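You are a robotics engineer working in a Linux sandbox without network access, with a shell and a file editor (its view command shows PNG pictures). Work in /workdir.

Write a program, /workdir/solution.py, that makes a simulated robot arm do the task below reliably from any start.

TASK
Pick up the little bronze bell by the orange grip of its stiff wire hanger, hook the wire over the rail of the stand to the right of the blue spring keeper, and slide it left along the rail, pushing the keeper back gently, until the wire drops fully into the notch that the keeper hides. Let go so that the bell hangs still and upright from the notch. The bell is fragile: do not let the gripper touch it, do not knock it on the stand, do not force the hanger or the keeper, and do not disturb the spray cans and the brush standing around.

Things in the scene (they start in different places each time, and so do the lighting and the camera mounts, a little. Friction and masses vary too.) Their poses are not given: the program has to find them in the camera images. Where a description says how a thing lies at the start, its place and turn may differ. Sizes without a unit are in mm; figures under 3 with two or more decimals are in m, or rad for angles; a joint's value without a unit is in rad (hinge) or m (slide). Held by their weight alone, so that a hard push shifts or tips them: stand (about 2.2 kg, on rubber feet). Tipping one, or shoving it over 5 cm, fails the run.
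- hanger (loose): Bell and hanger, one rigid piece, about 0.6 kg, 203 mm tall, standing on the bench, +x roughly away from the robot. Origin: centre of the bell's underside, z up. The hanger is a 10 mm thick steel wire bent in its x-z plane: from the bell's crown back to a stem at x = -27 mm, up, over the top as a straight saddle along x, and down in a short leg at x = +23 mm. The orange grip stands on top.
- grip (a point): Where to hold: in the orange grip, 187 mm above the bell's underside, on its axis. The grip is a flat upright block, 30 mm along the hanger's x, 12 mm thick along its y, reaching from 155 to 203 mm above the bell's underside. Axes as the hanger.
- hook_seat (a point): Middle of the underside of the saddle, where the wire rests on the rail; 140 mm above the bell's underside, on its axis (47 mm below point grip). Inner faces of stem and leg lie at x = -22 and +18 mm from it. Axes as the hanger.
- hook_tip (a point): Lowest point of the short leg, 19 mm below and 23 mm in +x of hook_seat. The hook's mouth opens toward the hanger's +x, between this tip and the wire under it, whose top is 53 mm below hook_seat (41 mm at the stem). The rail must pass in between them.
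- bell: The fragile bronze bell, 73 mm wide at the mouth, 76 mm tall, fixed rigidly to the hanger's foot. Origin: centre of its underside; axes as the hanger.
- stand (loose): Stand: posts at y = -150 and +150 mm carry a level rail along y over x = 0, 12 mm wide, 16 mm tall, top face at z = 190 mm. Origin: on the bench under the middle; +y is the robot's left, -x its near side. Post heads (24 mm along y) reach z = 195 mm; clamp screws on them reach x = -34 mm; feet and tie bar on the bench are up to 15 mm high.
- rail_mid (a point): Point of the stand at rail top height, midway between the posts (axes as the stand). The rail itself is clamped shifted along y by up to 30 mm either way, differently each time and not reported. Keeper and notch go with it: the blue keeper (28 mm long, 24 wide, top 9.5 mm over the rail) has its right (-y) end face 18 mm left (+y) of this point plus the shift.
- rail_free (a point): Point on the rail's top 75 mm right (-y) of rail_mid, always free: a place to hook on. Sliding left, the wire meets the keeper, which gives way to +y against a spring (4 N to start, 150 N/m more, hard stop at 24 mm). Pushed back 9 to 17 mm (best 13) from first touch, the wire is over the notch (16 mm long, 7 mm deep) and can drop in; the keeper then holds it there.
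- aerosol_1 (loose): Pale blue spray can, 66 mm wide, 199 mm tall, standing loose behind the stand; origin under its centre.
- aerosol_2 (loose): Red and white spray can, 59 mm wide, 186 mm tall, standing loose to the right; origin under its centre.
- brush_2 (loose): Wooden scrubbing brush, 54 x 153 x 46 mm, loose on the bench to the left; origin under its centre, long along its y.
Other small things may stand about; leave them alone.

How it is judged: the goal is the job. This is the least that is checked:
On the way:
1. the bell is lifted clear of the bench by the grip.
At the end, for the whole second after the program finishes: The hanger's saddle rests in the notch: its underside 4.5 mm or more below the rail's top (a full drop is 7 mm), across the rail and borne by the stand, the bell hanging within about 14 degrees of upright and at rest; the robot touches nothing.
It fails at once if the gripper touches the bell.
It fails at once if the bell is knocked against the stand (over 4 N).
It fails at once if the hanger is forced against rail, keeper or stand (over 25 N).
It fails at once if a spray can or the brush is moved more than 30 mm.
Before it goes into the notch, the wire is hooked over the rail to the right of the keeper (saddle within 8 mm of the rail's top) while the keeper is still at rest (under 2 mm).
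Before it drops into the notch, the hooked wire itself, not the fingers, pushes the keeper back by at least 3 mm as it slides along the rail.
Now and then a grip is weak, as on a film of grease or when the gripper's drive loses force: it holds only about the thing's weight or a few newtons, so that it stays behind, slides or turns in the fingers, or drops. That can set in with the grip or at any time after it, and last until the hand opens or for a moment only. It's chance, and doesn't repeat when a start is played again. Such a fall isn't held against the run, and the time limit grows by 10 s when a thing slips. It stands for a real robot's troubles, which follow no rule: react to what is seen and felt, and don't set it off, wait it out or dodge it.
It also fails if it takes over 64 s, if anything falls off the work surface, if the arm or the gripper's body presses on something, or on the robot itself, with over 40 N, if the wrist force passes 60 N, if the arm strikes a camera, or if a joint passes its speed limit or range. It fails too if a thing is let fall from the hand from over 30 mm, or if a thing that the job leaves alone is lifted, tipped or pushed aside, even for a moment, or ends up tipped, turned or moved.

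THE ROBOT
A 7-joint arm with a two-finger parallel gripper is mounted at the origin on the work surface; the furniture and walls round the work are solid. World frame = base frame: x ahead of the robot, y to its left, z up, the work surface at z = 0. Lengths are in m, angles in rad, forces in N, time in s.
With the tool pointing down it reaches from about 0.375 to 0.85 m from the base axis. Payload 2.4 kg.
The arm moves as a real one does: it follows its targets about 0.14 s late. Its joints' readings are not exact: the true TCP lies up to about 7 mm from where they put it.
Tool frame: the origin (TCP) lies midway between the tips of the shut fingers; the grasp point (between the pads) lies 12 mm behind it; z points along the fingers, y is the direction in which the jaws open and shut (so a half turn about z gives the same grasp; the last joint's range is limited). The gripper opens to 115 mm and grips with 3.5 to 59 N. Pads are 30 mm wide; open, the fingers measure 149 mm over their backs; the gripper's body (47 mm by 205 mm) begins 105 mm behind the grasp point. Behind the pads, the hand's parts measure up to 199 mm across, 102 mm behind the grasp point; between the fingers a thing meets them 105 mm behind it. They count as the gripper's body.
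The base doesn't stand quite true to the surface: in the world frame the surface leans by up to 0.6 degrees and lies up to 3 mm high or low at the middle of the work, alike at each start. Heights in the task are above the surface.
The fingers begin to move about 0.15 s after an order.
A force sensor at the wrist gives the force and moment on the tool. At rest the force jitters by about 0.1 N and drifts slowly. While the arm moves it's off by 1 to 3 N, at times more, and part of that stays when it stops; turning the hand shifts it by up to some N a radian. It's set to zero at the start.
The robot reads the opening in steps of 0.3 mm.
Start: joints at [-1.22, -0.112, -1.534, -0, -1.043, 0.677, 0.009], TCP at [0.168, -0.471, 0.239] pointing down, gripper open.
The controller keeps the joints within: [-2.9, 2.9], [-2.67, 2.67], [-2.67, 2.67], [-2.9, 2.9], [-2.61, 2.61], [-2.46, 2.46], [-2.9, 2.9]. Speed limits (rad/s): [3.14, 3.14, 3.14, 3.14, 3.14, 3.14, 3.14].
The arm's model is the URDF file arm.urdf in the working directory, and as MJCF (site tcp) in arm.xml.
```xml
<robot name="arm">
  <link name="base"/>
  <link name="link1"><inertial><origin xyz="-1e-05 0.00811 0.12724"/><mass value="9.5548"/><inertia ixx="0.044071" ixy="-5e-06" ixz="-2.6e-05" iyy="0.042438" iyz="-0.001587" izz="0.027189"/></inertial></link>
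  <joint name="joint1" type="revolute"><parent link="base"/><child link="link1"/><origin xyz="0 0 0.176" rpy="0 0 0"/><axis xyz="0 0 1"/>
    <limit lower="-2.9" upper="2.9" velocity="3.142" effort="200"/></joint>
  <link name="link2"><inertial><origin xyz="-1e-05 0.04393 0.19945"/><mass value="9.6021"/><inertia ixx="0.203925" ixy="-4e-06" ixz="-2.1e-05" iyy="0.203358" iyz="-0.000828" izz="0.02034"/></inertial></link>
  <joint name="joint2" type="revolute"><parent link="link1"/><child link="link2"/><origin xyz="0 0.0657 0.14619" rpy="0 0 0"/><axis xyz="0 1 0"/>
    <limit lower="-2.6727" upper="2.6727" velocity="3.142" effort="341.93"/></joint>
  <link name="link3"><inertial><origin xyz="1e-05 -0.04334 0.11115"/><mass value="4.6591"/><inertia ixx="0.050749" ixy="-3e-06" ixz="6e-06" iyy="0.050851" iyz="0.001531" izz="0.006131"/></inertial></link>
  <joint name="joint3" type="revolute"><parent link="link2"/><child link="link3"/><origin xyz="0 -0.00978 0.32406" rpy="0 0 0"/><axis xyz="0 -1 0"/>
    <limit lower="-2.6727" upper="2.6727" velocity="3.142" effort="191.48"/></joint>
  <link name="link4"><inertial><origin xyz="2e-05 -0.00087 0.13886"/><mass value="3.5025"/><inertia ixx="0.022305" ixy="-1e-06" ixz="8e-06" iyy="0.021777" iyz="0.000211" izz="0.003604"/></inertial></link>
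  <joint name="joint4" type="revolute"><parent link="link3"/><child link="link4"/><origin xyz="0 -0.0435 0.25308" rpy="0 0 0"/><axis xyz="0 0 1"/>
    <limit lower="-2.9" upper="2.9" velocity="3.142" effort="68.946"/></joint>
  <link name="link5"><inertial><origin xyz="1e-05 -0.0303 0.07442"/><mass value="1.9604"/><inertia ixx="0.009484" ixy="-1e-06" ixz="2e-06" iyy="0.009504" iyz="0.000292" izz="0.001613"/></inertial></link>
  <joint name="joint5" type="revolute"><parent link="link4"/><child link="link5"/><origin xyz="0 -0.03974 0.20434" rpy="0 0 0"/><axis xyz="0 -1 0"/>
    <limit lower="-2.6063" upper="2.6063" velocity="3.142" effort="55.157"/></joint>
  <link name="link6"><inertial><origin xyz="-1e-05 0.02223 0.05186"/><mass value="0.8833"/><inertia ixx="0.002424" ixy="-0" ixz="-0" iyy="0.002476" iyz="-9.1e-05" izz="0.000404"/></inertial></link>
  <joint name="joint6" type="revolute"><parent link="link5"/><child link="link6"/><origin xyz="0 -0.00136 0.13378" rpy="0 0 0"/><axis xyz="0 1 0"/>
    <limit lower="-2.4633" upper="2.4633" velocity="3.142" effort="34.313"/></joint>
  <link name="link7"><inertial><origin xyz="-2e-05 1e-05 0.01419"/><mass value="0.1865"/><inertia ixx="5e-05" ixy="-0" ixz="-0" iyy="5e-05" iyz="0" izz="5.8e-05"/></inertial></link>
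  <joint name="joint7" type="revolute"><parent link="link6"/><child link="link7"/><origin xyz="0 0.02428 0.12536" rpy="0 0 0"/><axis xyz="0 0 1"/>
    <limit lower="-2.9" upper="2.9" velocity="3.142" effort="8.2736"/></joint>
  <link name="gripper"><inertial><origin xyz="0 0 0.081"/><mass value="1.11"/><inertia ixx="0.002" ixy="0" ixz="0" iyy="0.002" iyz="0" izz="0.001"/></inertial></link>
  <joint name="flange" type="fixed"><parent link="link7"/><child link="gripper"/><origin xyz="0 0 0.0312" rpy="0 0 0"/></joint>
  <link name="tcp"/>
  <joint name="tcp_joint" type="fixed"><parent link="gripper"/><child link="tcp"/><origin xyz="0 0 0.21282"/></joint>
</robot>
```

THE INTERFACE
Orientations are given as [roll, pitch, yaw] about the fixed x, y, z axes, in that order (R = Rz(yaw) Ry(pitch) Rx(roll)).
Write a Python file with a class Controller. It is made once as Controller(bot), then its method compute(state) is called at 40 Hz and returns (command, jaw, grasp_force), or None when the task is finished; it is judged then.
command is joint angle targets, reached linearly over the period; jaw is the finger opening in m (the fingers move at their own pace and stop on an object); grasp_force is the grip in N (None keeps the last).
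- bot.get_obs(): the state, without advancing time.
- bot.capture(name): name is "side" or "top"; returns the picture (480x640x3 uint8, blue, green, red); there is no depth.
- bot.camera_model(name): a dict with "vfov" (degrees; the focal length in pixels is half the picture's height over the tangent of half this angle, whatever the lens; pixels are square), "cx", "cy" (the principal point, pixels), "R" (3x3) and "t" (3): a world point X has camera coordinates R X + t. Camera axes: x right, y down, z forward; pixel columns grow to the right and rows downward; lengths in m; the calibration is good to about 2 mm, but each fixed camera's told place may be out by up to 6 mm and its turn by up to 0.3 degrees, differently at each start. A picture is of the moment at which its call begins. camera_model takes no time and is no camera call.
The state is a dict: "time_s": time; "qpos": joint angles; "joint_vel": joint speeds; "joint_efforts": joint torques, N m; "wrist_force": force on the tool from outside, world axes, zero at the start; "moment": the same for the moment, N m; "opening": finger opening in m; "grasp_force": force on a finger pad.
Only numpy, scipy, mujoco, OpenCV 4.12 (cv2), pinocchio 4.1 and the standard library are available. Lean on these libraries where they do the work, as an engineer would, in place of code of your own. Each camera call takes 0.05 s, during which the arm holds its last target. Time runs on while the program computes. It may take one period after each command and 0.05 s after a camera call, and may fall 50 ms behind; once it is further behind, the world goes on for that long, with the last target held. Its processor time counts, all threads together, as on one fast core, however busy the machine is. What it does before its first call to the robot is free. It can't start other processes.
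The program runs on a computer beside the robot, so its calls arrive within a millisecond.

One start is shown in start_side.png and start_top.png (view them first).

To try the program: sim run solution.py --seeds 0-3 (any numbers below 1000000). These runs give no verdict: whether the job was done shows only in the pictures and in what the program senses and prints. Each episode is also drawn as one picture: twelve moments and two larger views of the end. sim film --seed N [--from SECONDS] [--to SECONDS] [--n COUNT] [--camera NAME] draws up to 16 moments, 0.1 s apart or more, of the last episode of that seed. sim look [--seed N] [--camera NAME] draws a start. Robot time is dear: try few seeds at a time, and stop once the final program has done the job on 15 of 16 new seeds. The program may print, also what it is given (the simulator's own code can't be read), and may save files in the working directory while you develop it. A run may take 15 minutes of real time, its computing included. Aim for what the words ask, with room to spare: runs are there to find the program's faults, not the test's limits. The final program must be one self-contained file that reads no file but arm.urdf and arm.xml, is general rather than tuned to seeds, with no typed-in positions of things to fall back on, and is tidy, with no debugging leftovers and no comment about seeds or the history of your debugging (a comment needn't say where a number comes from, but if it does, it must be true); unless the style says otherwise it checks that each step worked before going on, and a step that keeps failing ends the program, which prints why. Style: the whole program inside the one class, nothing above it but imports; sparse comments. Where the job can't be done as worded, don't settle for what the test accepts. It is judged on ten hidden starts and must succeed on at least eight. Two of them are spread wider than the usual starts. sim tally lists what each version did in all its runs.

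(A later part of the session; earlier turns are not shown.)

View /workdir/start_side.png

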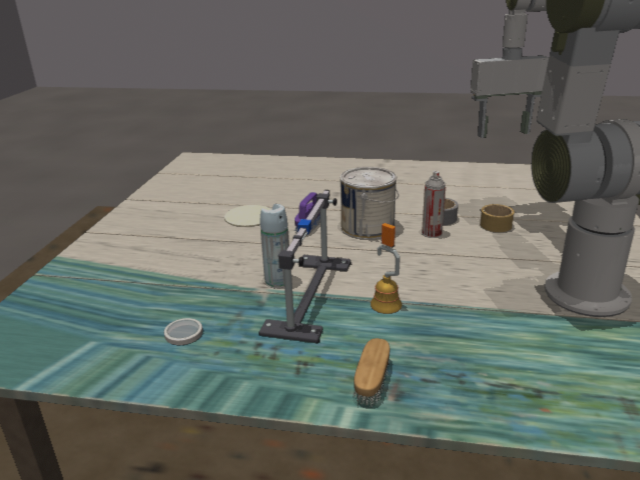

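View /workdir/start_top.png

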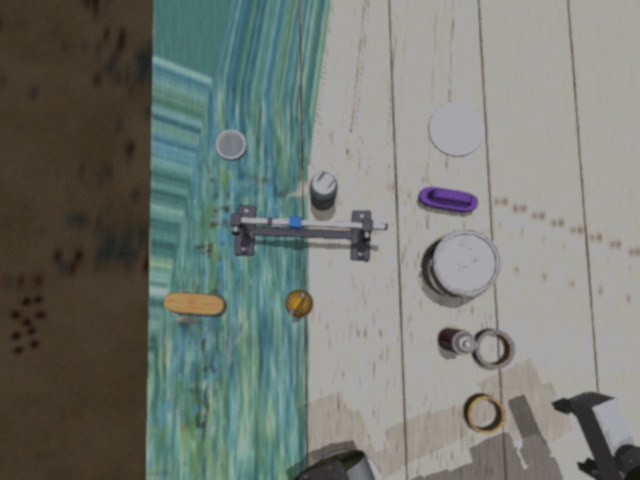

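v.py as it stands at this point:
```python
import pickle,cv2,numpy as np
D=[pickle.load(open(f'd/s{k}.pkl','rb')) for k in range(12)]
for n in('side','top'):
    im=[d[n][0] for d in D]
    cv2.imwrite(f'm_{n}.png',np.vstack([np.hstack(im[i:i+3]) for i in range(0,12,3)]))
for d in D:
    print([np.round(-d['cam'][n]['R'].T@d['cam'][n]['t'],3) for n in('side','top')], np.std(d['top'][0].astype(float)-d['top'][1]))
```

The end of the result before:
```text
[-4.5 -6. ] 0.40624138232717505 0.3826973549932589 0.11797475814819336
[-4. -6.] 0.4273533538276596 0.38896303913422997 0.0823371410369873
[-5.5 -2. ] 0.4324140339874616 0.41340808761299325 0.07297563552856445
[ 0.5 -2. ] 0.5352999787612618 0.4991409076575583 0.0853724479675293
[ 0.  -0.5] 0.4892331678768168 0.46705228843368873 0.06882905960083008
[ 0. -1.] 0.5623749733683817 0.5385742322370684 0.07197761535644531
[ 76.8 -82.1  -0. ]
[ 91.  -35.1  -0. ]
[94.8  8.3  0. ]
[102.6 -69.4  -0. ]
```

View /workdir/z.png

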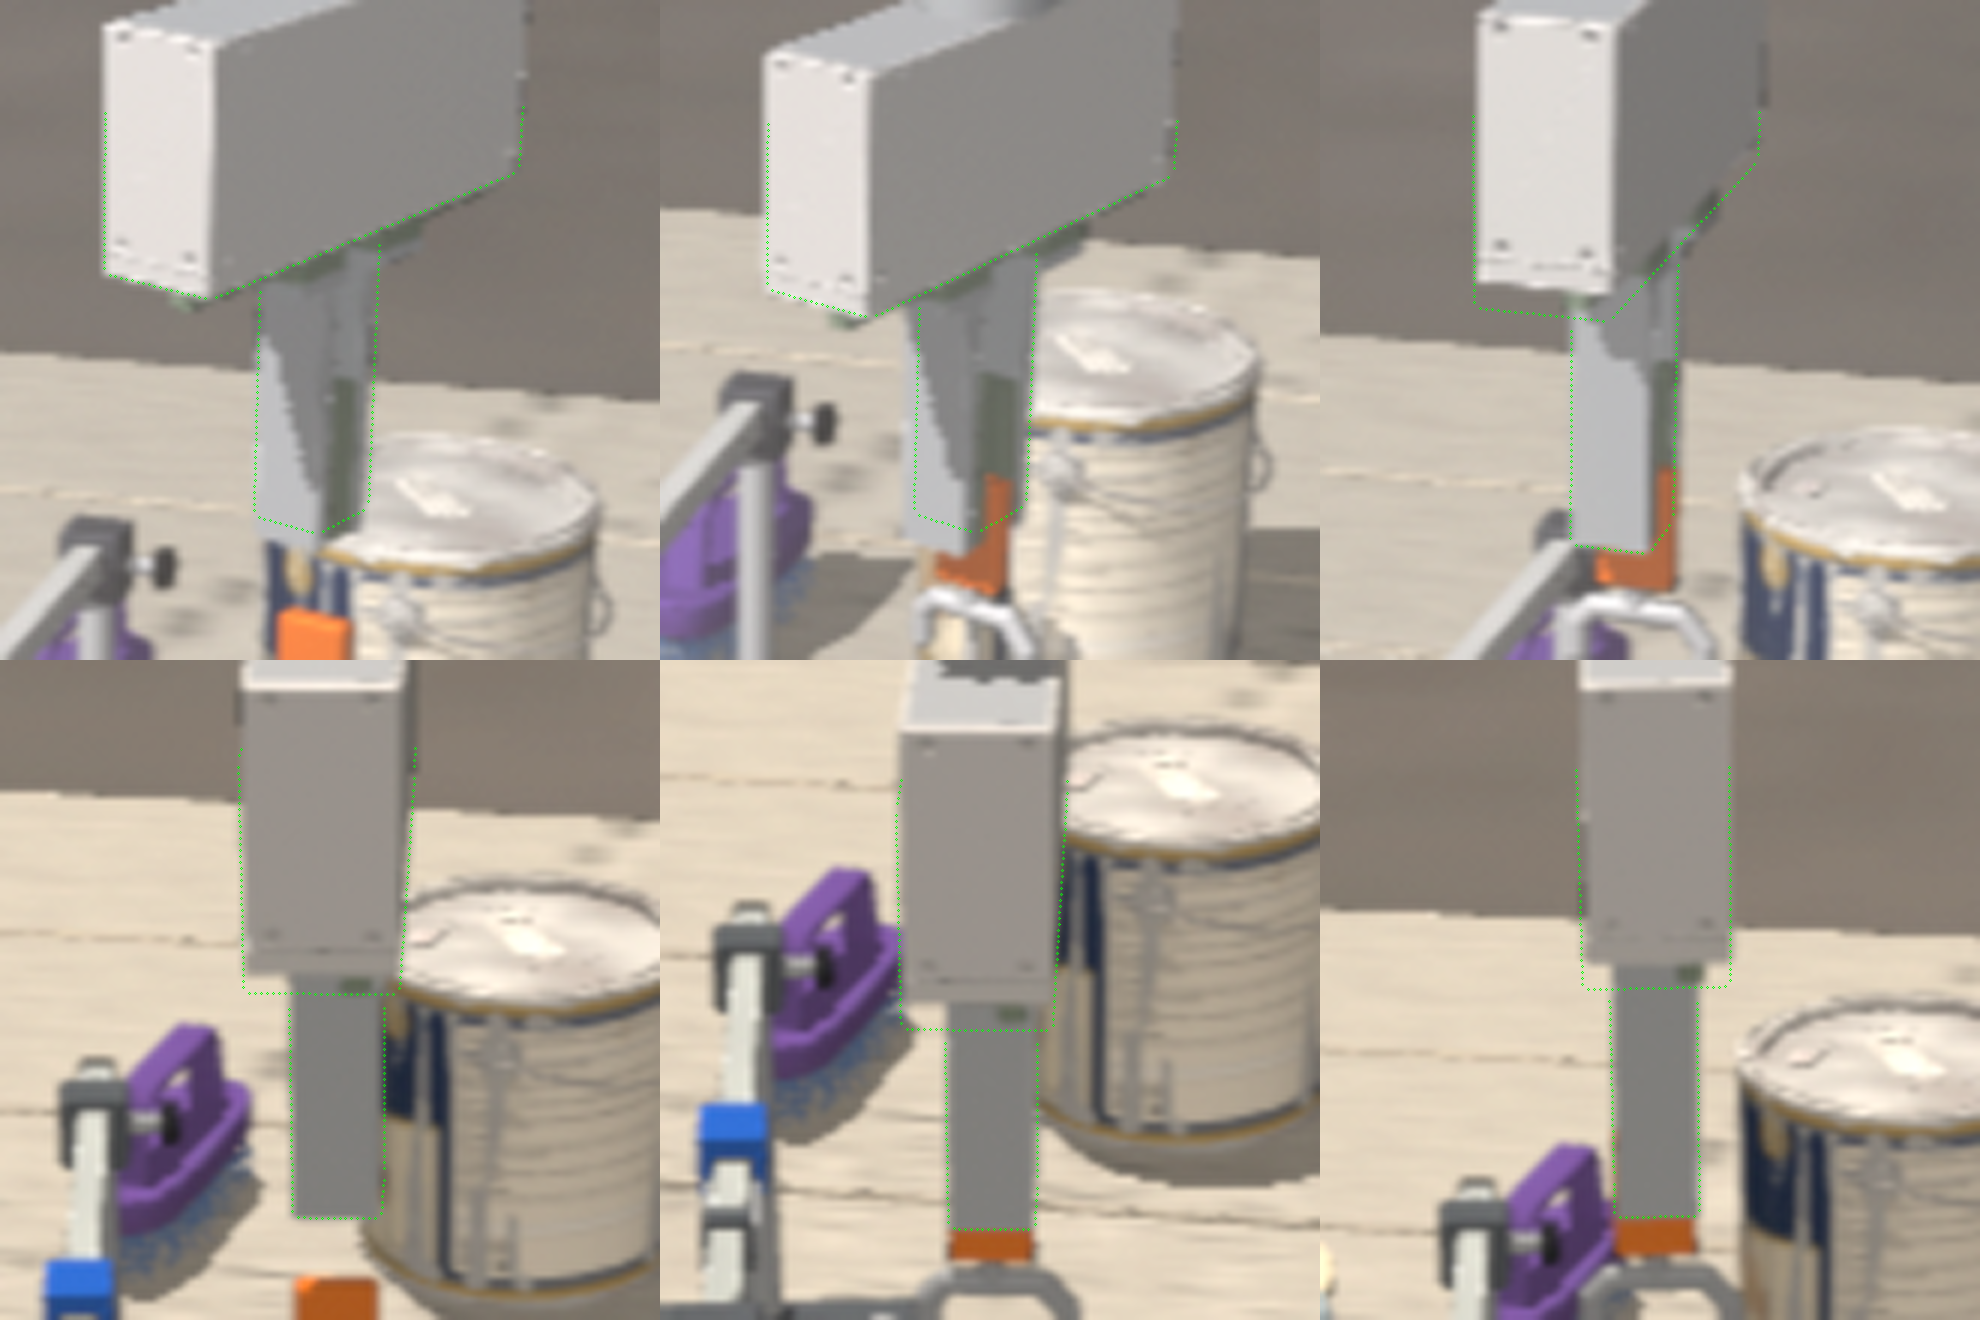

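```bash
cd /workdir; cat > solution.py <<'E'
import itertools

import cv2
import mujoco
import numpy as np
from scipy.ndimage import map_coordinates
from scipy.optimize import least_squares
from scipy.spatial.transform import Rotation


class Controller:
    """Hangs the bell in the notch. The steps are generators that yield once per control period.

    Things are placed in the "seen" frame: y from the top camera, x and z from the side camera.
    The rail frame has the stand's axes and its origin on the rail's top, mid-way along the resting keeper.
    """

    DT = 0.025
    LAG = 0.14
    ATTEMPTS = 4
    UP = np.array([0.0, 0.0, 1.0])
    LOOKOUT = np.array([0.44, -0.24, 0.32])  # hand clear of both cameras' view
    JAW_OPEN = 0.050
    GRIP_FORCE = 45.0

    # Hanger frame.
    GRIP_THICKNESS = 0.012
    GRIP_MIDDLE = 0.179
    FINGERTIPS = 0.174
    SEAT = 0.140
    BELL_PROFILE = ((0.036, 0.0), (0.035, 0.004), (0.028, 0.02), (0.0245, 0.048),
                    (0.019, 0.059), (0.008, 0.066), (0.008, 0.076))

    # Rail frame.
    RAIL_HEIGHT = 0.190
    MOUTH = 0.027  # seat above the rail while the rail passes through the hook's mouth
    LANE_X = -0.098  # the bell clears the stand's feet
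    READY_X = -0.065
    HOOK_Y = -0.047
    TOUCH_Y = -0.019  # wire against the resting keeper
    PUSH = 0.013

    class Setback(Exception):
        """A step did not work."""

    def __init__(self, bot):
        self.model = mujoco.MjModel.from_xml_path("arm.xml")
        self.data = mujoco.MjData(self.model)
        self.grip_box = self.box((-0.015, 0.015), (-0.006, 0.006), (0.155, 0.203))
        self.wire_parts = [self.box((-0.030, 0.027), (-0.005, 0.005), (0.135, 0.148)),
                           self.box((-0.032, -0.022), (-0.005, 0.005), (0.095, 0.135)),
                           self.box((-0.027, 0.003), (-0.005, 0.005), (0.080, 0.095))]
        angles = np.linspace(0, 2 * np.pi, 24, endpoint=False)
        rings = [np.c_[r * np.cos(angles), r * np.sin(angles), np.full(24, z)] for r, z in self.BELL_PROFILE]
        self.bell_parts = [np.vstack(rings[:3]), np.vstack(rings[2:6]), np.vstack(rings[5:])]

        self.bot = bot
        self.cameras = {}
        for name in ("top", "side"):
            cam = bot.camera_model(name)
            focal = 240 / np.tan(np.radians(cam["vfov"]) / 2)
            lens = np.array([[focal, 0, cam["cx"]], [0, focal, cam["cy"]], [0, 0, 1]])
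            self.cameras[name] = (lens @ cam["R"], -cam["R"].T @ cam["t"])

        self.state = bot.get_obs()
        self.q = np.array(self.state["qpos"])
        self.target, rotation = self.kinematics(self.q)
        self.yaw = np.arctan2(-rotation[0, 1], rotation[1, 1])
        self.tcp = self.target.copy()
        self.force = np.zeros(3)
        self.jaw = self.state["opening"]
        self.stage = "empty"
        self.script = self.run()

    def compute(self, state):
        self.state = state
        self.tcp = self.kinematics(state["qpos"])[0]
        self.force = self.force + 0.5 * (state["wrist_force"] - self.force)
        try:
            next(self.script)
        except StopIteration:
            return None
        return self.q, self.jaw, self.GRIP_FORCE

    # The job

    def run(self):
        try:
            self.look()
            self.find_rail()
            self.find_red_can()
            self.find_hanger()
            yield from self.glide([self.target + [0.02, 0, 0.09], self.LOOKOUT], 0.0, speed=0.3)
            for _ in range(self.ATTEMPTS):
                try:
                    yield from self.hang()
                except self.Setback as why:
                    print(f"{self.state['time_s']:.1f} s: {why}")
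                    yield from self.put_down()
                yield from self.let_go()
                yield from self.watch_until_still()
                self.find_rail(moved_keeper=True)
                self.find_hanger()
                if self.in_notch():
                    print("The bell hangs in the notch.")
                    return
            print(f"Stopped: the bell is not in the notch after {self.ATTEMPTS} attempts.")
        except self.Setback as why:
            print(f"Stopped: {why}")

    def hang(self):
        yield from self.grasp()
        if self.on_rail:
            yield from self.lift_on_rail()
        else:
            yield from self.lift_and_carry()
            yield from self.hook()
        yield from self.slide_into_notch()

    def grasp(self):
        """Line the fingers up by sight, then centre them by touch."""
        self.stage = "empty"
        yaw = self.hanger_yaw
        seen = self.hanger + self.FINGERTIPS * self.UP
        goal = seen - self.disagreement * [0.5, 0, 1]
        above = goal + 0.055 * self.UP
        middle = (self.target + above) / 2
        middle[:2] *= np.mean([np.hypot(*p[:2]) for p in (self.target, above)]) / np.hypot(*middle[:2])
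        middle[2] = max(self.target[2], above[2])
        self.jaw = 0.0
        yield from self.glide([middle, np.r_[above[:2], max(above[2], 0.27)], above], yaw, speed=0.25)
        yield from self.wait(0.3)

        self.find_hand()
        miss = self.project("side", seen) - self.project("side", goal) - self.hand_shift
        slope = (self.project("side", goal + 0.001 * np.eye(3)) - self.project("side", goal)).T / 0.001
        doubt = np.diag([0.006, 0.006, 0.0035]) ** 2
        goal = goal + doubt @ slope.T @ np.linalg.solve(slope @ doubt @ slope.T + 0.25 * np.eye(2), miss)
        self.jaw = self.JAW_OPEN
        yield from self.glide([goal + 0.045 * self.UP], yaw)
        yield from self.await_opening()
        yield from self.glide([goal], yaw, speed=0.04, limit=3.0)
        self.empty_force = yield from self.rest_force()

        across = self.turn(yaw)[:, 1]
        lever = np.cross(-self.UP, across)
        moment = np.array(self.state["moment"])
        while self.jaw > 0:
            self.jaw = max(0.0, self.jaw - 0.022 * self.DT)
            yield
            touch = (self.state["moment"] - moment) @ lever
            if abs(touch) > 0.07:
                off_centre = np.sign(touch) * max(0.0, self.state["opening"] - self.GRIP_THICKNESS) / 2
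                self.jaw = self.state["opening"]
                yield from self.glide([self.target + off_centre * across], yaw)
                break
        while self.jaw > 0:
            self.jaw = max(0.0, self.jaw - 0.06 * self.DT)
            yield
        yield from self.wait(0.35)
        self.stage = "hooked" if self.on_rail else "lifting"
        self.check_grip()
        self.seen_offset = seen - self.tcp
        self.grasp_height = self.tcp[2]

    def lift_and_carry(self):
        yield from self.glide([self.target + 0.012 * self.UP], self.yaw, speed=0.02, limit=14.0)
        yield from self.weigh()
        self.stage = "carrying"
        height = self.MOUTH - self.SEAT + self.FINGERTIPS
        x, y, _ = self.to_rail(self.tcp + self.seen_offset)
        ready = [self.READY_X, self.HOOK_Y, height]
        route = [[x, y, height], [min(x, self.LANE_X), y, height]]
        if y < -0.10 or y > 0.03:
            route.append([self.LANE_X, np.clip(y, -0.08, 0.01), height])
        route.append(ready)
        if not self.route_is_clear(np.array(route)):
            over = height + 0.16
            route = [[x, y, height], [x, y, over], [*ready[:2], over], ready]
        route = [self.from_rail(p) - self.seen_offset for p in route]
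        yield from self.glide(route, self.rail_yaw, speed=0.09, limit=6.0, turn_from=1)

    def hook(self):
        yield from self.wait(0.3)
        seat = self.find_held_seat()
        self.ready = self.target.copy()
        self.stage = "entering"
        near, inside = ([x, self.HOOK_Y, self.MOUTH] for x in (-0.045, 0.0))
        route = [self.target + self.rail_axes @ (p - seat) for p in (near, inside)]
        yield from self.glide(route, self.rail_yaw, speed=0.03, limit=3.0)
        self.stage = "hooked"
        yield from self.glide([self.target - (self.MOUTH - 0.007) * self.UP], self.rail_yaw, speed=0.03, limit=4.0)

    def lift_on_rail(self):
        """Take up a hanger that was left on the rail and bring it back to the hooking place."""
        rise = np.clip(0.004 - self.to_rail(self.hanger + self.SEAT * self.UP)[2], 0.004, 0.011)
        yield from self.glide([self.target + rise * self.UP], self.yaw, speed=0.01, limit=16.0)
        back = min(0.0, self.HOOK_Y - self.to_rail(self.hanger)[1])
        yield from self.glide([self.target + back * self.rail_axes[:, 1]], self.yaw, speed=0.025, limit=10.0)
        yield from self.weigh()
        seat = self.find_held_seat()
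        yield from self.glide([self.target - self.rail_axes @ [seat[0], 0, 0]], self.yaw, speed=0.01, limit=4.0)

    def slide_into_notch(self):
        left = self.rail_axes[:, 1]
        free = yield from self.rest_force()

        def support():
            return self.force[2] - free[2]

        def resistance():
            return (free - self.force) @ left

        def follow_rail():
            return np.clip(0.0004 * (support() - 1.0), -0.001, 0.001) * self.UP

        def position():
            return self.to_rail(self.tcp + self.seen_offset)[1]

        yield from self.creep(-0.006 * self.UP, lambda: support() > 1.5, 0.016, "the wire did not meet the rail")
        yield from self.creep(0 * left, lambda: False, 0, duration=0.4, steer=follow_rail)
        yield from self.creep(0.010 * left, lambda: resistance() > 3.2 and position() > self.TOUCH_Y - 0.010,
                              self.TOUCH_Y + 0.012 - position(), "the wire did not meet the keeper", follow_rail)
        touch, rail_top = position(), self.tcp[2]
        yield from self.creep(0.007 * left, lambda: position() - touch > self.PUSH - 0.007 * self.LAG - 0.001,
                              self.PUSH + 0.005, "the keeper did not give way")
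        yield from self.wait(0.2)
        yield from self.creep(-0.006 * self.UP, lambda: support() > self.weight + 3.0, 0.014,
                              "the wire did not meet the notch's floor")
        if rail_top - self.tcp[2] < 0.005:
            raise self.Setback("the wire did not drop fully into the notch")

        # Hand the keeper's push over to the notch's wall, and the weight to its floor.
        def settle():
            return np.clip(0.0005 * (support() - self.weight - 1.0), -0.002, 0.002) * self.UP

        yield from self.creep(-0.004 * left, lambda: resistance() < 1.5, 0.010,
                              "the notch does not hold the wire", settle)
        yield from self.creep(0 * left, lambda: False, 0, duration=0.4, steer=settle)

    def put_down(self):
        """After a setback, bring a hanger that is still in the fingers to rest on the bench or the rail."""
        stage, self.stage = self.stage, "empty"
        self.aim(self.tcp, self.yaw)

        def borne():
            return self.state["opening"] < 0.006 or self.force[2] - self.empty_force[2] > -1.5

        yield from self.wait(0.1)
        if stage == "empty" or borne():
            return
        if stage == "entering":
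            yield from self.glide([self.ready], self.yaw, speed=0.06, limit=12.0)
        if stage == "hooked":
            yield from self.creep(-0.012 * self.UP, borne, 0.045, "found no rail to rest the hanger on")
            return
        low = self.grasp_height + 0.025
        if self.target[2] > low:
            yield from self.creep(-0.08 * self.UP, lambda: borne() or self.target[2] < low, 0.3)
        yield from self.creep(-0.015 * self.UP, borne, 0.04, "found no bench to stand the bell on")

    def let_go(self):
        self.stage = "empty"
        self.jaw = max(self.jaw, self.state["opening"] - 0.002)
        while self.jaw < 0.018:
            self.jaw += 0.015 * self.DT
            yield
        self.jaw = self.JAW_OPEN
        yield from self.await_opening()
        clear = np.r_[self.target[:2], max(self.target[2] + 0.06, self.LOOKOUT[2])]
        yield from self.glide([clear], self.yaw, speed=0.12, limit=12.0)
        yield from self.glide([self.LOOKOUT], 0.0, speed=0.3, limit=12.0)

    def watch_until_still(self):
        """Wait until the bell's outline stops changing, for a few seconds at most."""
        outlines = []
        for _ in range(24):
            yield from self.wait(0.1)
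            outlines.append(self.tint(self.picture("top", 1), "warm"))
            if len(outlines) >= 3 and all(self.unchanged(outlines[-1], old) for old in outlines[-3:-1]):
                break
        self.look()

    def unchanged(self, new, old):
        return (np.abs(cv2.blur(new - old, (3, 3))) > 0.12).sum() < 10

    def in_notch(self):
        x, y, z = self.to_rail(self.hanger + self.SEAT * self.UP)
        return self.on_rail and abs(x) < 0.012 and y > self.TOUCH_Y + 0.005 and z < -0.0035

    def route_is_clear(self, route):
        """Whether the low route keeps away from the stand and the red can."""
        if self.red_can is None or (route[0, 0] > -0.02 and abs(route[0, 1] + 0.03) < 0.22):
            return False
        path = np.vstack([np.linspace(a, b, 20) for a, b in zip(route, route[1:])])
        gaps = np.linalg.norm((path - self.to_rail(self.red_can))[:, :2], axis=1)
        return gaps.min() > min(0.10, gaps[0] - 0.002)

    # Feeling

    def rest_force(self):
        yield from self.wait(0.25)
        samples = []
        for _ in range(6):
            yield from self.wait(self.DT)
            samples.append(self.state["wrist_force"])
        return np.mean(samples, axis=0)

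    def weigh(self):
        self.weight = self.empty_force[2] - (yield from self.rest_force())[2]
        if self.weight < 3.0:
            raise self.Setback("the bell stayed behind")

    def check_grip(self):
        if self.stage == "empty":
            return
        if abs(self.state["opening"] - self.GRIP_THICKNESS) > 0.003:
            raise self.Setback("the grip is not flat between the fingers")
        if self.state["grasp_force"] < 0.4 * self.GRIP_FORCE:
            raise self.Setback("the fingers are not holding firmly")
        if self.stage in ("carrying", "entering") and self.empty_force[2] - self.force[2] < 0.4 * self.weight:
            raise self.Setback("the bell's weight has left the hand")

    # Moving

    def kinematics(self, q):
        self.data.qpos[:] = q
        mujoco.mj_kinematics(self.model, self.data)
        site = self.data.site("tcp")
        return site.xpos.copy(), site.xmat.reshape(3, 3).copy()

    def aim(self, position, yaw):
        """Set the joint targets for the tool pointing down."""
        wanted = self.turn(yaw, np.pi)
        jac = np.zeros((6, 7))
        for _ in range(3):
            point, rotation = self.kinematics(self.q)
            mujoco.mj_comPos(self.model, self.data)
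            mujoco.mj_jacSite(self.model, self.data, jac[:3], jac[3:], self.model.site("tcp").id)
            error = np.r_[position - point, Rotation.from_matrix(wanted @ rotation.T).as_rotvec()]
            step = jac.T @ np.linalg.solve(jac @ jac.T + 1e-5 * np.eye(6), error)
            self.q = np.clip(self.q + np.clip(step, -0.02, 0.02), *(0.97 * self.model.jnt_range.T))
        self.target, self.yaw = np.array(position), yaw

    def wait(self, seconds):
        for _ in range(round(seconds / self.DT)):
            yield
            self.check_grip()

    def await_opening(self):
        for _ in range(60):
            if self.state["opening"] > self.JAW_OPEN - 0.004:
                return
            yield
        raise self.Setback("the fingers did not open")

    def glide(self, points, yaw, speed=0.05, limit=8.0, turn_from=0):
        """Move by overlapping minimum-jerk legs; stop if the wrist force changes by more than the limit."""
        start, start_yaw, start_force = self.target, self.yaw, self.force
        legs = np.diff([start, *points], axis=0)
        lengths = np.linalg.norm(legs, axis=1)
        spans = np.maximum(lengths / speed, np.maximum(2.2 * np.sqrt(lengths), 0.2))
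        begins = np.r_[0, np.cumsum(spans[:-1] - 0.35 * np.minimum(spans[:-1], spans[1:]))]
        turn_span = max(begins[-1] + spans[-1] - begins[turn_from], 1.2 * abs(yaw - start_yaw))
        begins, spans = np.r_[begins, begins[turn_from]], np.r_[spans, turn_span]
        for tick in range(1, int((begins + spans).max() / self.DT) + 2):
            u = np.clip((tick * self.DT - begins) / spans, 0, 1)
            done = u ** 3 * (10 - 15 * u + 6 * u ** 2)
            self.aim(start + done[:-1] @ legs, start_yaw + done[-1] * (yaw - start_yaw))
            yield from self.wait(self.DT)
            if np.linalg.norm(self.force - start_force) > limit:
                raise self.Setback("met an unexpected force")

    def creep(self, velocity, arrived, reach, failure="the move did not end", steer=None, duration=None):
        """Move steadily until arrived() holds, no further than reach."""
        start_force = self.force
        for _ in range(round((duration or reach / np.linalg.norm(velocity)) / self.DT)):
            if arrived():
                return
            self.aim(self.target + (velocity + (steer() if steer else 0)) * self.DT, self.yaw)
            yield from self.wait(self.DT)
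            if np.linalg.norm(self.force - start_force) > 16.0:
                raise self.Setback("met too much resistance")
        if duration is None:
            raise self.Setback(failure)

    # Geometry

    @staticmethod
    def box(*ranges):
        return np.array(list(itertools.product(*ranges)))

    @staticmethod
    def turn(yaw, pitch=0.0):
        return Rotation.from_euler("yz", [pitch, yaw]).as_matrix()

    def to_rail(self, point):
        return (point - self.rail) @ self.rail_axes

    def from_rail(self, point):
        return self.rail + np.asarray(point) @ self.rail_axes.T

    def project(self, camera, points):
        matrix, eye = self.cameras[camera]
        rays = (points - eye) @ matrix.T
        return rays[..., :2] / rays[..., 2:]

    def on_plane(self, camera, pixel, axis, level):
        matrix, eye = self.cameras[camera]
        ray = np.linalg.solve(matrix, [*pixel, 1.0])
        return eye + ray * (level - eye[axis]) / ray[axis]

    def outline(self, camera, part):
        """Corners and inward edge normals of a convex part's silhouette."""
        corners = self.project(camera, part)
        corners = corners[cv2.convexHull(corners.astype(np.float32), returnPoints=False)[:, 0]]
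        edges = np.roll(corners, -1, axis=0) - corners
        return corners, edges[:, ::-1] * [-1, 1] / np.linalg.norm(edges, axis=1, keepdims=True)

    def cover(self, camera, parts, pixels, grow=0.0, blur=0.8):
        """How far, from 0 to 1, convex parts cover each pixel."""
        depth = np.full(len(pixels), -np.inf)
        for part in parts:
            corners, normals = self.outline(camera, part)
            depth = np.maximum(depth, (normals @ pixels.T - (normals * corners).sum(1)[:, None]).min(0))
        return 0.5 + 0.5 * np.tanh((depth + grow) / blur)

    def pixels_round(self, camera, parts, margin):
        corners = self.project(camera, np.vstack(parts))
        low = np.clip(corners.min(0) - margin, 0, [638, 478]).astype(int)
        high = np.clip(corners.max(0) + margin, low + 1, [639, 479]).astype(int)
        return np.mgrid[low[0]:high[0] + 1, low[1]:high[1] + 1].reshape(2, -1).T

    # Seeing

    def picture(self, camera, count=2):
        return sum(self.bot.capture(camera).astype(np.float32) for _ in range(count)) / (255 * count)

    def look(self):
        self.top, self.side = self.picture("top"), self.picture("side")

    @staticmethod
    def tint(image, colour):
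        """Saturation where the hue is the named colour's, else zero."""
        hue, saturation, value = cv2.split(cv2.cvtColor(image, cv2.COLOR_BGR2HSV))
        start, width = {"orange": (10, 20), "warm": (5, 45), "blue": (206, 32), "red": (340, 28)}[colour]
        return saturation * (((hue - np.float32(start)) % 360 < width) & (value > 0.1))

    @staticmethod
    def blobs(mask, smallest, largest):
        _, _, stats, centres = cv2.connectedComponentsWithStats(mask.astype(np.uint8))
        areas = stats[1:, cv2.CC_STAT_AREA]
        return [centres[i + 1] for i in np.argsort(-areas) if smallest <= areas[i] <= largest]

    def fit(self, camera, tint, shape, start, scale, hidden=()):
        """Fit the silhouette of shape(parameters) to a tint image; returns the parameters and the overlap."""
        pixels = self.pixels_round(camera, shape(start), 7)
        pixels = pixels[self.cover(camera, hidden, pixels, grow=1.5) < 0.5]
        inside = self.cover(camera, shape(start), pixels) > 0.4
        if inside.sum() < 15:
            return start, 0.0
        seen = tint[pixels[:, 1], pixels[:, 0]]
        edge_level = (0.2 + max(0.4, np.percentile(seen[inside], 65))) / 2
        seen = np.clip((seen - edge_level) / 0.16 + 0.5, 0, 1)

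        def misfit(p):
            return np.r_[self.cover(camera, shape(start + p[1:] * scale), pixels, grow=p[0]) - seen,
                         4 * p[0], 0.1 * p[1:]]

        result = least_squares(misfit, np.zeros(len(start) + 1), max_nfev=15, xtol=1e-3, ftol=1e-3)
        drawn = result.fun[:len(seen)] + seen
        return start + result.x[1:] * scale, np.minimum(drawn, seen).sum() / np.maximum(drawn, seen).sum()

    def find_rail(self, moved_keeper=False):
        if moved_keeper:
            return
        blue = self.tint(self.top, "blue")
        spots = self.blobs(blue > 0.55, 50, 260)
        if not spots:
            raise self.Setback("the keeper is not visible from above")
        keeper = self.on_plane("top", spots[0], 2, self.RAIL_HEIGHT + 0.008) - 0.008 * self.UP
        along = np.r_[np.arange(-0.135, -0.02, 0.002), np.arange(0.02, 0.05, 0.002)]

        def contrast(yaw, offset):
            across = offset + np.array([-0.0085, -0.0035, 0.0035, 0.0085])[:, None]
            points = np.stack(np.broadcast_arrays(across, along, 0.0), axis=-1) @ self.turn(yaw).T + keeper
            level = map_coordinates(self.top[..., 0], self.project("top", points).T[::-1], order=1)
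            steps = level[:, [1, 2]] - level[:, [0, 3]]
            return (steps / (np.abs(steps) + 0.1)).mean()

        yaw = max(np.radians(np.arange(-45, 45)), key=lambda a: contrast(a, 0.0))
        yaw, offset = max(itertools.product(yaw + np.radians(np.arange(-1.5, 1.6, 0.25)),
                                            np.arange(-0.002, 0.0021, 0.0005)), key=lambda p: contrast(*p))
        if contrast(yaw, offset) < 0.2:
            raise self.Setback("the rail is not visible from above")
        self.rail_yaw, self.rail_axes = yaw, self.turn(yaw)

        blue = self.tint(self.side, "blue")
        spots = [self.on_plane("side", spot, 1, keeper[1]) for spot in self.blobs(blue > 0.42, 25, 400)]
        guess = min(spots, key=lambda p: np.linalg.norm(p - keeper), default=keeper)
        parts = [self.box((-0.012, 0.012), (-0.014, 0.014), (0.0, 0.0095))]
        parts += [self.box((0.008 * s, 0.012 * s), (0.0, 0.014), (-0.012, 0.0)) for s in (-1, 1)]
        parts = [part @ self.rail_axes.T for part in parts]
        (x, z), overlap = self.fit("side", blue, lambda p: [part + [p[0], keeper[1], p[1]] for part in parts],
                                   guess[[0, 2]], 0.002)
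        self.rail = np.array([x, keeper[1], z])
        self.disagreement = self.rail - keeper
        if overlap < 0.35 or np.linalg.norm(self.disagreement) > 0.04:
            raise self.Setback("the keeper is not visible from the side")

    def find_red_can(self):
        red = (self.tint(self.side, "red") > 0.2).astype(np.uint8)
        count, labels, stats, centres = cv2.connectedComponentsWithStats(cv2.dilate(red, np.ones((9, 9))))
        self.red_can = None
        for i in sorted(range(1, count), key=lambda i: -red[labels == i].sum())[:3]:
            left, top, width, height, _ = stats[i]
            foot = self.on_plane("side", (left + width / 2, top + height - 4), 2, 0.0)
            if height > 35 and width < 45 and foot[1] < self.rail[1]:
                self.red_can = foot - [0, 0.025, 0]
                return

    def find_hanger(self):
        """Pair an orange block in the side view with a bronze disc in the top view, then fit both."""
        orange, warm = self.tint(self.side, "orange"), self.tint(self.top, "warm")
        discs = cv2.morphologyEx((warm > 0.42).astype(np.uint8), cv2.MORPH_CLOSE, np.ones((9, 9)))
        pairs = []
        for block, disc in itertools.product(self.blobs(orange > 0.42, 90, 600), self.blobs(discs, 250, 1000)):
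            for height in (0.0, self.RAIL_HEIGHT - self.SEAT):
                bell = self.on_plane("top", disc, 2, height + 0.005) - 0.005 * self.UP
                seen = self.on_plane("side", block, 1, bell[1]) - self.GRIP_MIDDLE * self.UP
                pairs.append((np.linalg.norm(seen - self.disagreement - bell), bell, seen))
        miss, bell, seen = min(pairs, key=lambda pair: pair[0], default=(np.inf, None, None))
        if miss > 0.025:
            raise self.Setback("no upright bell is in sight")
        self.on_rail = bell[2] > 0.02

        bell[:2], _ = self.fit("top", warm, lambda p: [self.bell_parts[0] + [*p, bell[2]]], bell[:2], 0.002)
        if self.on_rail:
            self.hanger_yaw = self.rail_yaw
        else:
            bell[:2], self.hanger_yaw = self.find_heading(bell)
        grip = self.grip_box @ self.turn(self.hanger_yaw).T
        (x, z), overlap = self.fit("side", orange, lambda p: [grip + [p[0], bell[1], p[1]]], seen[[0, 2]], 0.002)
        if overlap < 0.6:
            raise self.Setback("the grip is not clearly visible")
        self.hanger = np.array([x, bell[1], z])

    def find_heading(self, bell):
        """Place and turn of the standing hanger that best explain the top view's colours."""
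        pixels = self.pixels_round("top", [self.bell_parts[0] + bell, self.grip_box + bell], 3)
        colours = self.top[pixels[:, 1], pixels[:, 0]]
        spread = (pixels - self.project("top", bell)) / 14

        def misfit(p):
            origin, axes = bell + [0.002 * p[0], 0.002 * p[1], 0], self.turn(p[2])
            grip, wire, disc = (self.cover("top", [part @ axes.T + origin for part in parts], pixels, -0.2, 1.3)
                                for parts in ([self.grip_box], self.wire_parts, self.bell_parts[:1]))
            wire, rest = wire * (1 - grip), (1 - wire) * (1 - grip)
            shading = np.c_[np.ones(len(pixels)), spread, (spread ** 2).sum(1)]
            layers = np.c_[grip, wire, (rest * disc)[:, None] * shading, (rest * (1 - disc))[:, None] * shading]
            return (layers @ np.linalg.lstsq(layers, colours, rcond=None)[0] - colours).ravel()

        yaw = min(np.radians(np.arange(-84, 85, 12)), key=lambda a: (misfit([0, 0, a]) ** 2).sum())
        p = least_squares(misfit, [0, 0, yaw], x_scale=[1, 1, 0.1], max_nfev=10, xtol=1e-3, ftol=1e-3).x
        return bell[:2] + 0.002 * p[:2], p[2]

    def finger_box(self):
        half = self.state["opening"] / 2 + 0.017
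        return self.box((-0.015, 0.015), (-half, half), (0.0, 0.13)) @ self.turn(self.yaw).T + self.tcp

    def find_hand(self):
        """Pixel shift between the hand's edges in the side view and where the joint readings put them."""
        image = self.picture("side")
        body = self.box((-0.0235, 0.0235), (-0.1025, 0.1025), (0.123, 0.19)) @ self.turn(self.yaw).T + self.tcp
        points, normals = [], []
        for part in (self.finger_box(), body):
            corners, inward = self.outline("side", part)
            for a, b, normal in zip(corners, np.roll(corners, -1, axis=0), inward):
                edge = np.linspace(a, b, int(np.linalg.norm(b - a) / 1.5) + 2)[1:-1]
                if part is body:
                    edge = edge[edge[:, 1] > self.project("side", self.tcp + 0.16 * self.UP)[1]]
                else:
                    edge = edge[self.cover("side", [body], edge) < 0.01]
                points.append(edge)
                normals.append(np.tile(normal, (len(edge), 1)))
        points, normals = np.vstack(points), np.vstack(normals)
        shifts = np.mgrid[-14:14.1:0.5, -14:14.1:0.5].reshape(2, -1).T

        def strength(picture):
            a, b = (cv2.remap(picture, (points + shifts[:, None] + side * normals).astype(np.float32),
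                              None, cv2.INTER_LINEAR) for side in (-0.8, 0.8))
            return np.abs(a - b).mean(2)

        new_edges = np.minimum(strength(image), strength(image - self.side))
        scores = (new_edges / (new_edges + 0.06)).mean(1)
        if scores.max() < 0.2:
            raise self.Setback("the hand is not visible")
        self.hand_shift = shifts[scores.argmax()]

    def find_held_seat(self):
        """The held hanger's seat in the rail frame, from the bell and the strip of grip below the fingers."""
        warm = self.tint(self.picture("side"), "warm")
        guess = self.tcp + self.seen_offset - (self.FINGERTIPS - self.SEAT) * self.UP
        fingers = self.on_plane("side", self.project("side", self.tcp) + self.hand_shift, 1, self.tcp[1])
        hidden = [self.finger_box() + fingers - self.tcp,
                  self.from_rail(self.box((-0.012, 0.012), (-0.014, 0.19), (-0.017, 0.008))),
                  self.from_rail(self.box((-0.035, 0.014), (0.076, 0.16), (-0.024, 0.005))),
                  self.from_rail(self.box((-0.010, 0.010), (0.085, 0.15), (-0.19, 0.0)))]

        def shape(p):
            axes = self.turn(self.yaw, p[2])
            return [(part - self.SEAT * self.UP) @ axes.T + [p[0], guess[1], p[1]]
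                    for part in (self.grip_box, *self.bell_parts)]

        (x, z, pitch), overlap = self.fit("side", warm, shape, np.array([guess[0], guess[2], 0.0]),
                                          np.array([0.002, 0.002, 0.02]), hidden)
        seat = np.array([x, guess[1], z])
        if overlap < 0.6 or abs(pitch) > np.radians(5) or np.linalg.norm(seat - guess) > 0.010:
            raise self.Setback("the hanger has shifted in the fingers")
        return self.to_rail(seat)
E
cat > off.py <<'E'
import pickle,cv2,numpy as np,time,glob,sys
from solution import Controller
np.set_printoptions(precision=1,suppress=True,linewidth=200)
class Bot:
    def __init__(s,d,cam=None): s.d=d;s.i=0;s.cam=cam or d['cam']
    def camera_model(s,n): return s.cam[n]
    def get_obs(s): return dict(qpos=np.array([-1.22,-.112,-1.534,0,-1.043,.677,.009]),opening=.115)
    def capture(s,n): s.i+=1;return s.d[n][s.i%2]
def dr(v,img,cam,c,parts,w,hh,z=6):
    c=v.project(cam,c).astype(int);o=c-[w,hh]
    im=cv2.resize(np.clip(img[o[1]:o[1]+2*hh,o[0]:o[0]+2*w]*350,0,255).astype(np.uint8),None,fx=z,fy=z,interpolation=cv2.INTER_CUBIC)
    for p in parts: cv2.polylines(im,[cv2.convexHull(((v.project(cam,p)-o+.5)*z-.5).astype(np.int32))],True,(0,255,0))
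    return im
if __name__=='__main__':
  out=[]
  for k in range(12):
    v=Controller(Bot(pickle.load(open(f'd/s{k}.pkl','rb'))));t=time.time()
    v.look();v.find_rail();v.find_red_can();v.find_hanger()
    print(k,v.rail*1e3,f'{np.degrees(v.rail_yaw):.1f}',v.disagreement*1e3,v.hanger*1e3,f'{np.degrees(v.hanger_yaw):.1f}',(v.to_rail(v.hanger)+[0,0,.19])*1e3,None if v.red_can is None else v.red_can*1e3,f'{time.time()-t:.2f}')
    h=v.hanger;R=v.turn(v.hanger_yaw);t=h-v.disagreement;t[2]=0
    a=dr(v,v.top,'top',t+[0,0,.05],[v.grip_box@R.T+t,v.wire_parts[0]@R.T+t],25,20)
    b=dr(v,v.side,'side',v.rail,[v.from_rail(v.box((-.012,.012),(-.014,.014),(0,.0095))),v.from_rail(v.box((-.006,.006),(-.12,.06),(0,0)))],25,30)
    c=dr(v,v.top,'top',v.red_can,[v.red_can+v.bell_parts[0]*[.82,.82,0]],50,30,3) if v.red_can is not None else np.zeros((180,300,3),np.uint8)
    out.append(np.vstack([a,b,c]))
  cv2.imwrite('z.png',np.vstack([np.hstack(out[:6]),np.hstack(out[6:])]))
E
OMP_NUM_THREADS=1 python off.py
```

View /workdir/z.png

```text
0 [649.5 166.1 192. ] 10.2 [1.5 0.  2. ] [558.5 164.    1.2] 8.8 [-89.9  14.1  -0.9] [ 367.3 -271.5    0. ] 0.19
1 [684.1 153.6 178.4] -11.2 [ -4.1   0.  -11.6] [446.3 173.8 -12.1] 33.5 [-237.2  -26.6   -0.5] [ 344.6 -242.9    0. ] 0.18
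2 [661.2 120.8 190.8] 2.5 [2.3 0.  0.8] [470.9  13.4   0.4] 25.2 [-194.8  -99.    -0.5] [ 366.2 -247.8    0. ] 0.17
3 [622.3 203.4 178.8] -9.5 [  4.    0.  -11.2] [ 566.8 -132.1  -11.3] -36.8 [   0.5 -340.    -0.1] [ 392.1 -250.4   -0. ] 0.17
4 [627. 198. 187.] -5.5 [ 2.4  0.  -3. ] [538.5 -54.9  -2.2] -11.8 [ -63.9 -260.2    0.7] [ 392.8 -185.9    0. ] 0.17
5 [696.  125.4 184.4] -10.0 [ 7.7  0.  -5.6] [394.4 202.   -6.8] 32.6 [-310.3   23.1   -1.2] [ 412.4 -328.1    0. ] 0.16
6 [618.5 144.5 186.8] -3.0 [ 1.   0.  -3.2] [469.4 -28.9  -5.1] 15.6 [-139.9 -180.9   -1.9] [ 382.1 -193.6    0. ] 0.16
7 [637.4 150.7 188.3] -6.2 [ 1.9  0.  -1.7] [466.7  21.5  -2.7] 33.6 [-155.6 -147.    -1. ] None 0.16
8 [539.7 103.5 195.3] 5.8 [-1.3  0.   5.3] [474.3   3.4   5.5] -19.6 [-75.1 -93.1   0.2] None 0.18
9 [655.2 218.  177.2] 6.2 [ -1.4   0.  -12.8] [479.7 112.8 -13.1] -28.3 [-185.9  -85.5   -0.3] [ 389.4 -189.3    0. ] 0.19
10 [671.   66.9 184.4] -8.2 [ 3.6  0.  -5.6] [518.5 141.3  -7.9] -6.8 [-161.6   51.7   -2.3] None 0.21
11 [695.8  75.3 190.5] -5.8 [20.5  0.   0.5] [567.5 -30.9   0.4] -21.7 [-117.  -118.5   -0. ] [ 359.6 -267.4    0. ] 0.21
/workdir/solution.py:515: RuntimeWarning: overflow encountered in scalar negative
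  for i in sorted(range(1, count), key=lambda i: -red[labels == i].sum())[:3]:
```

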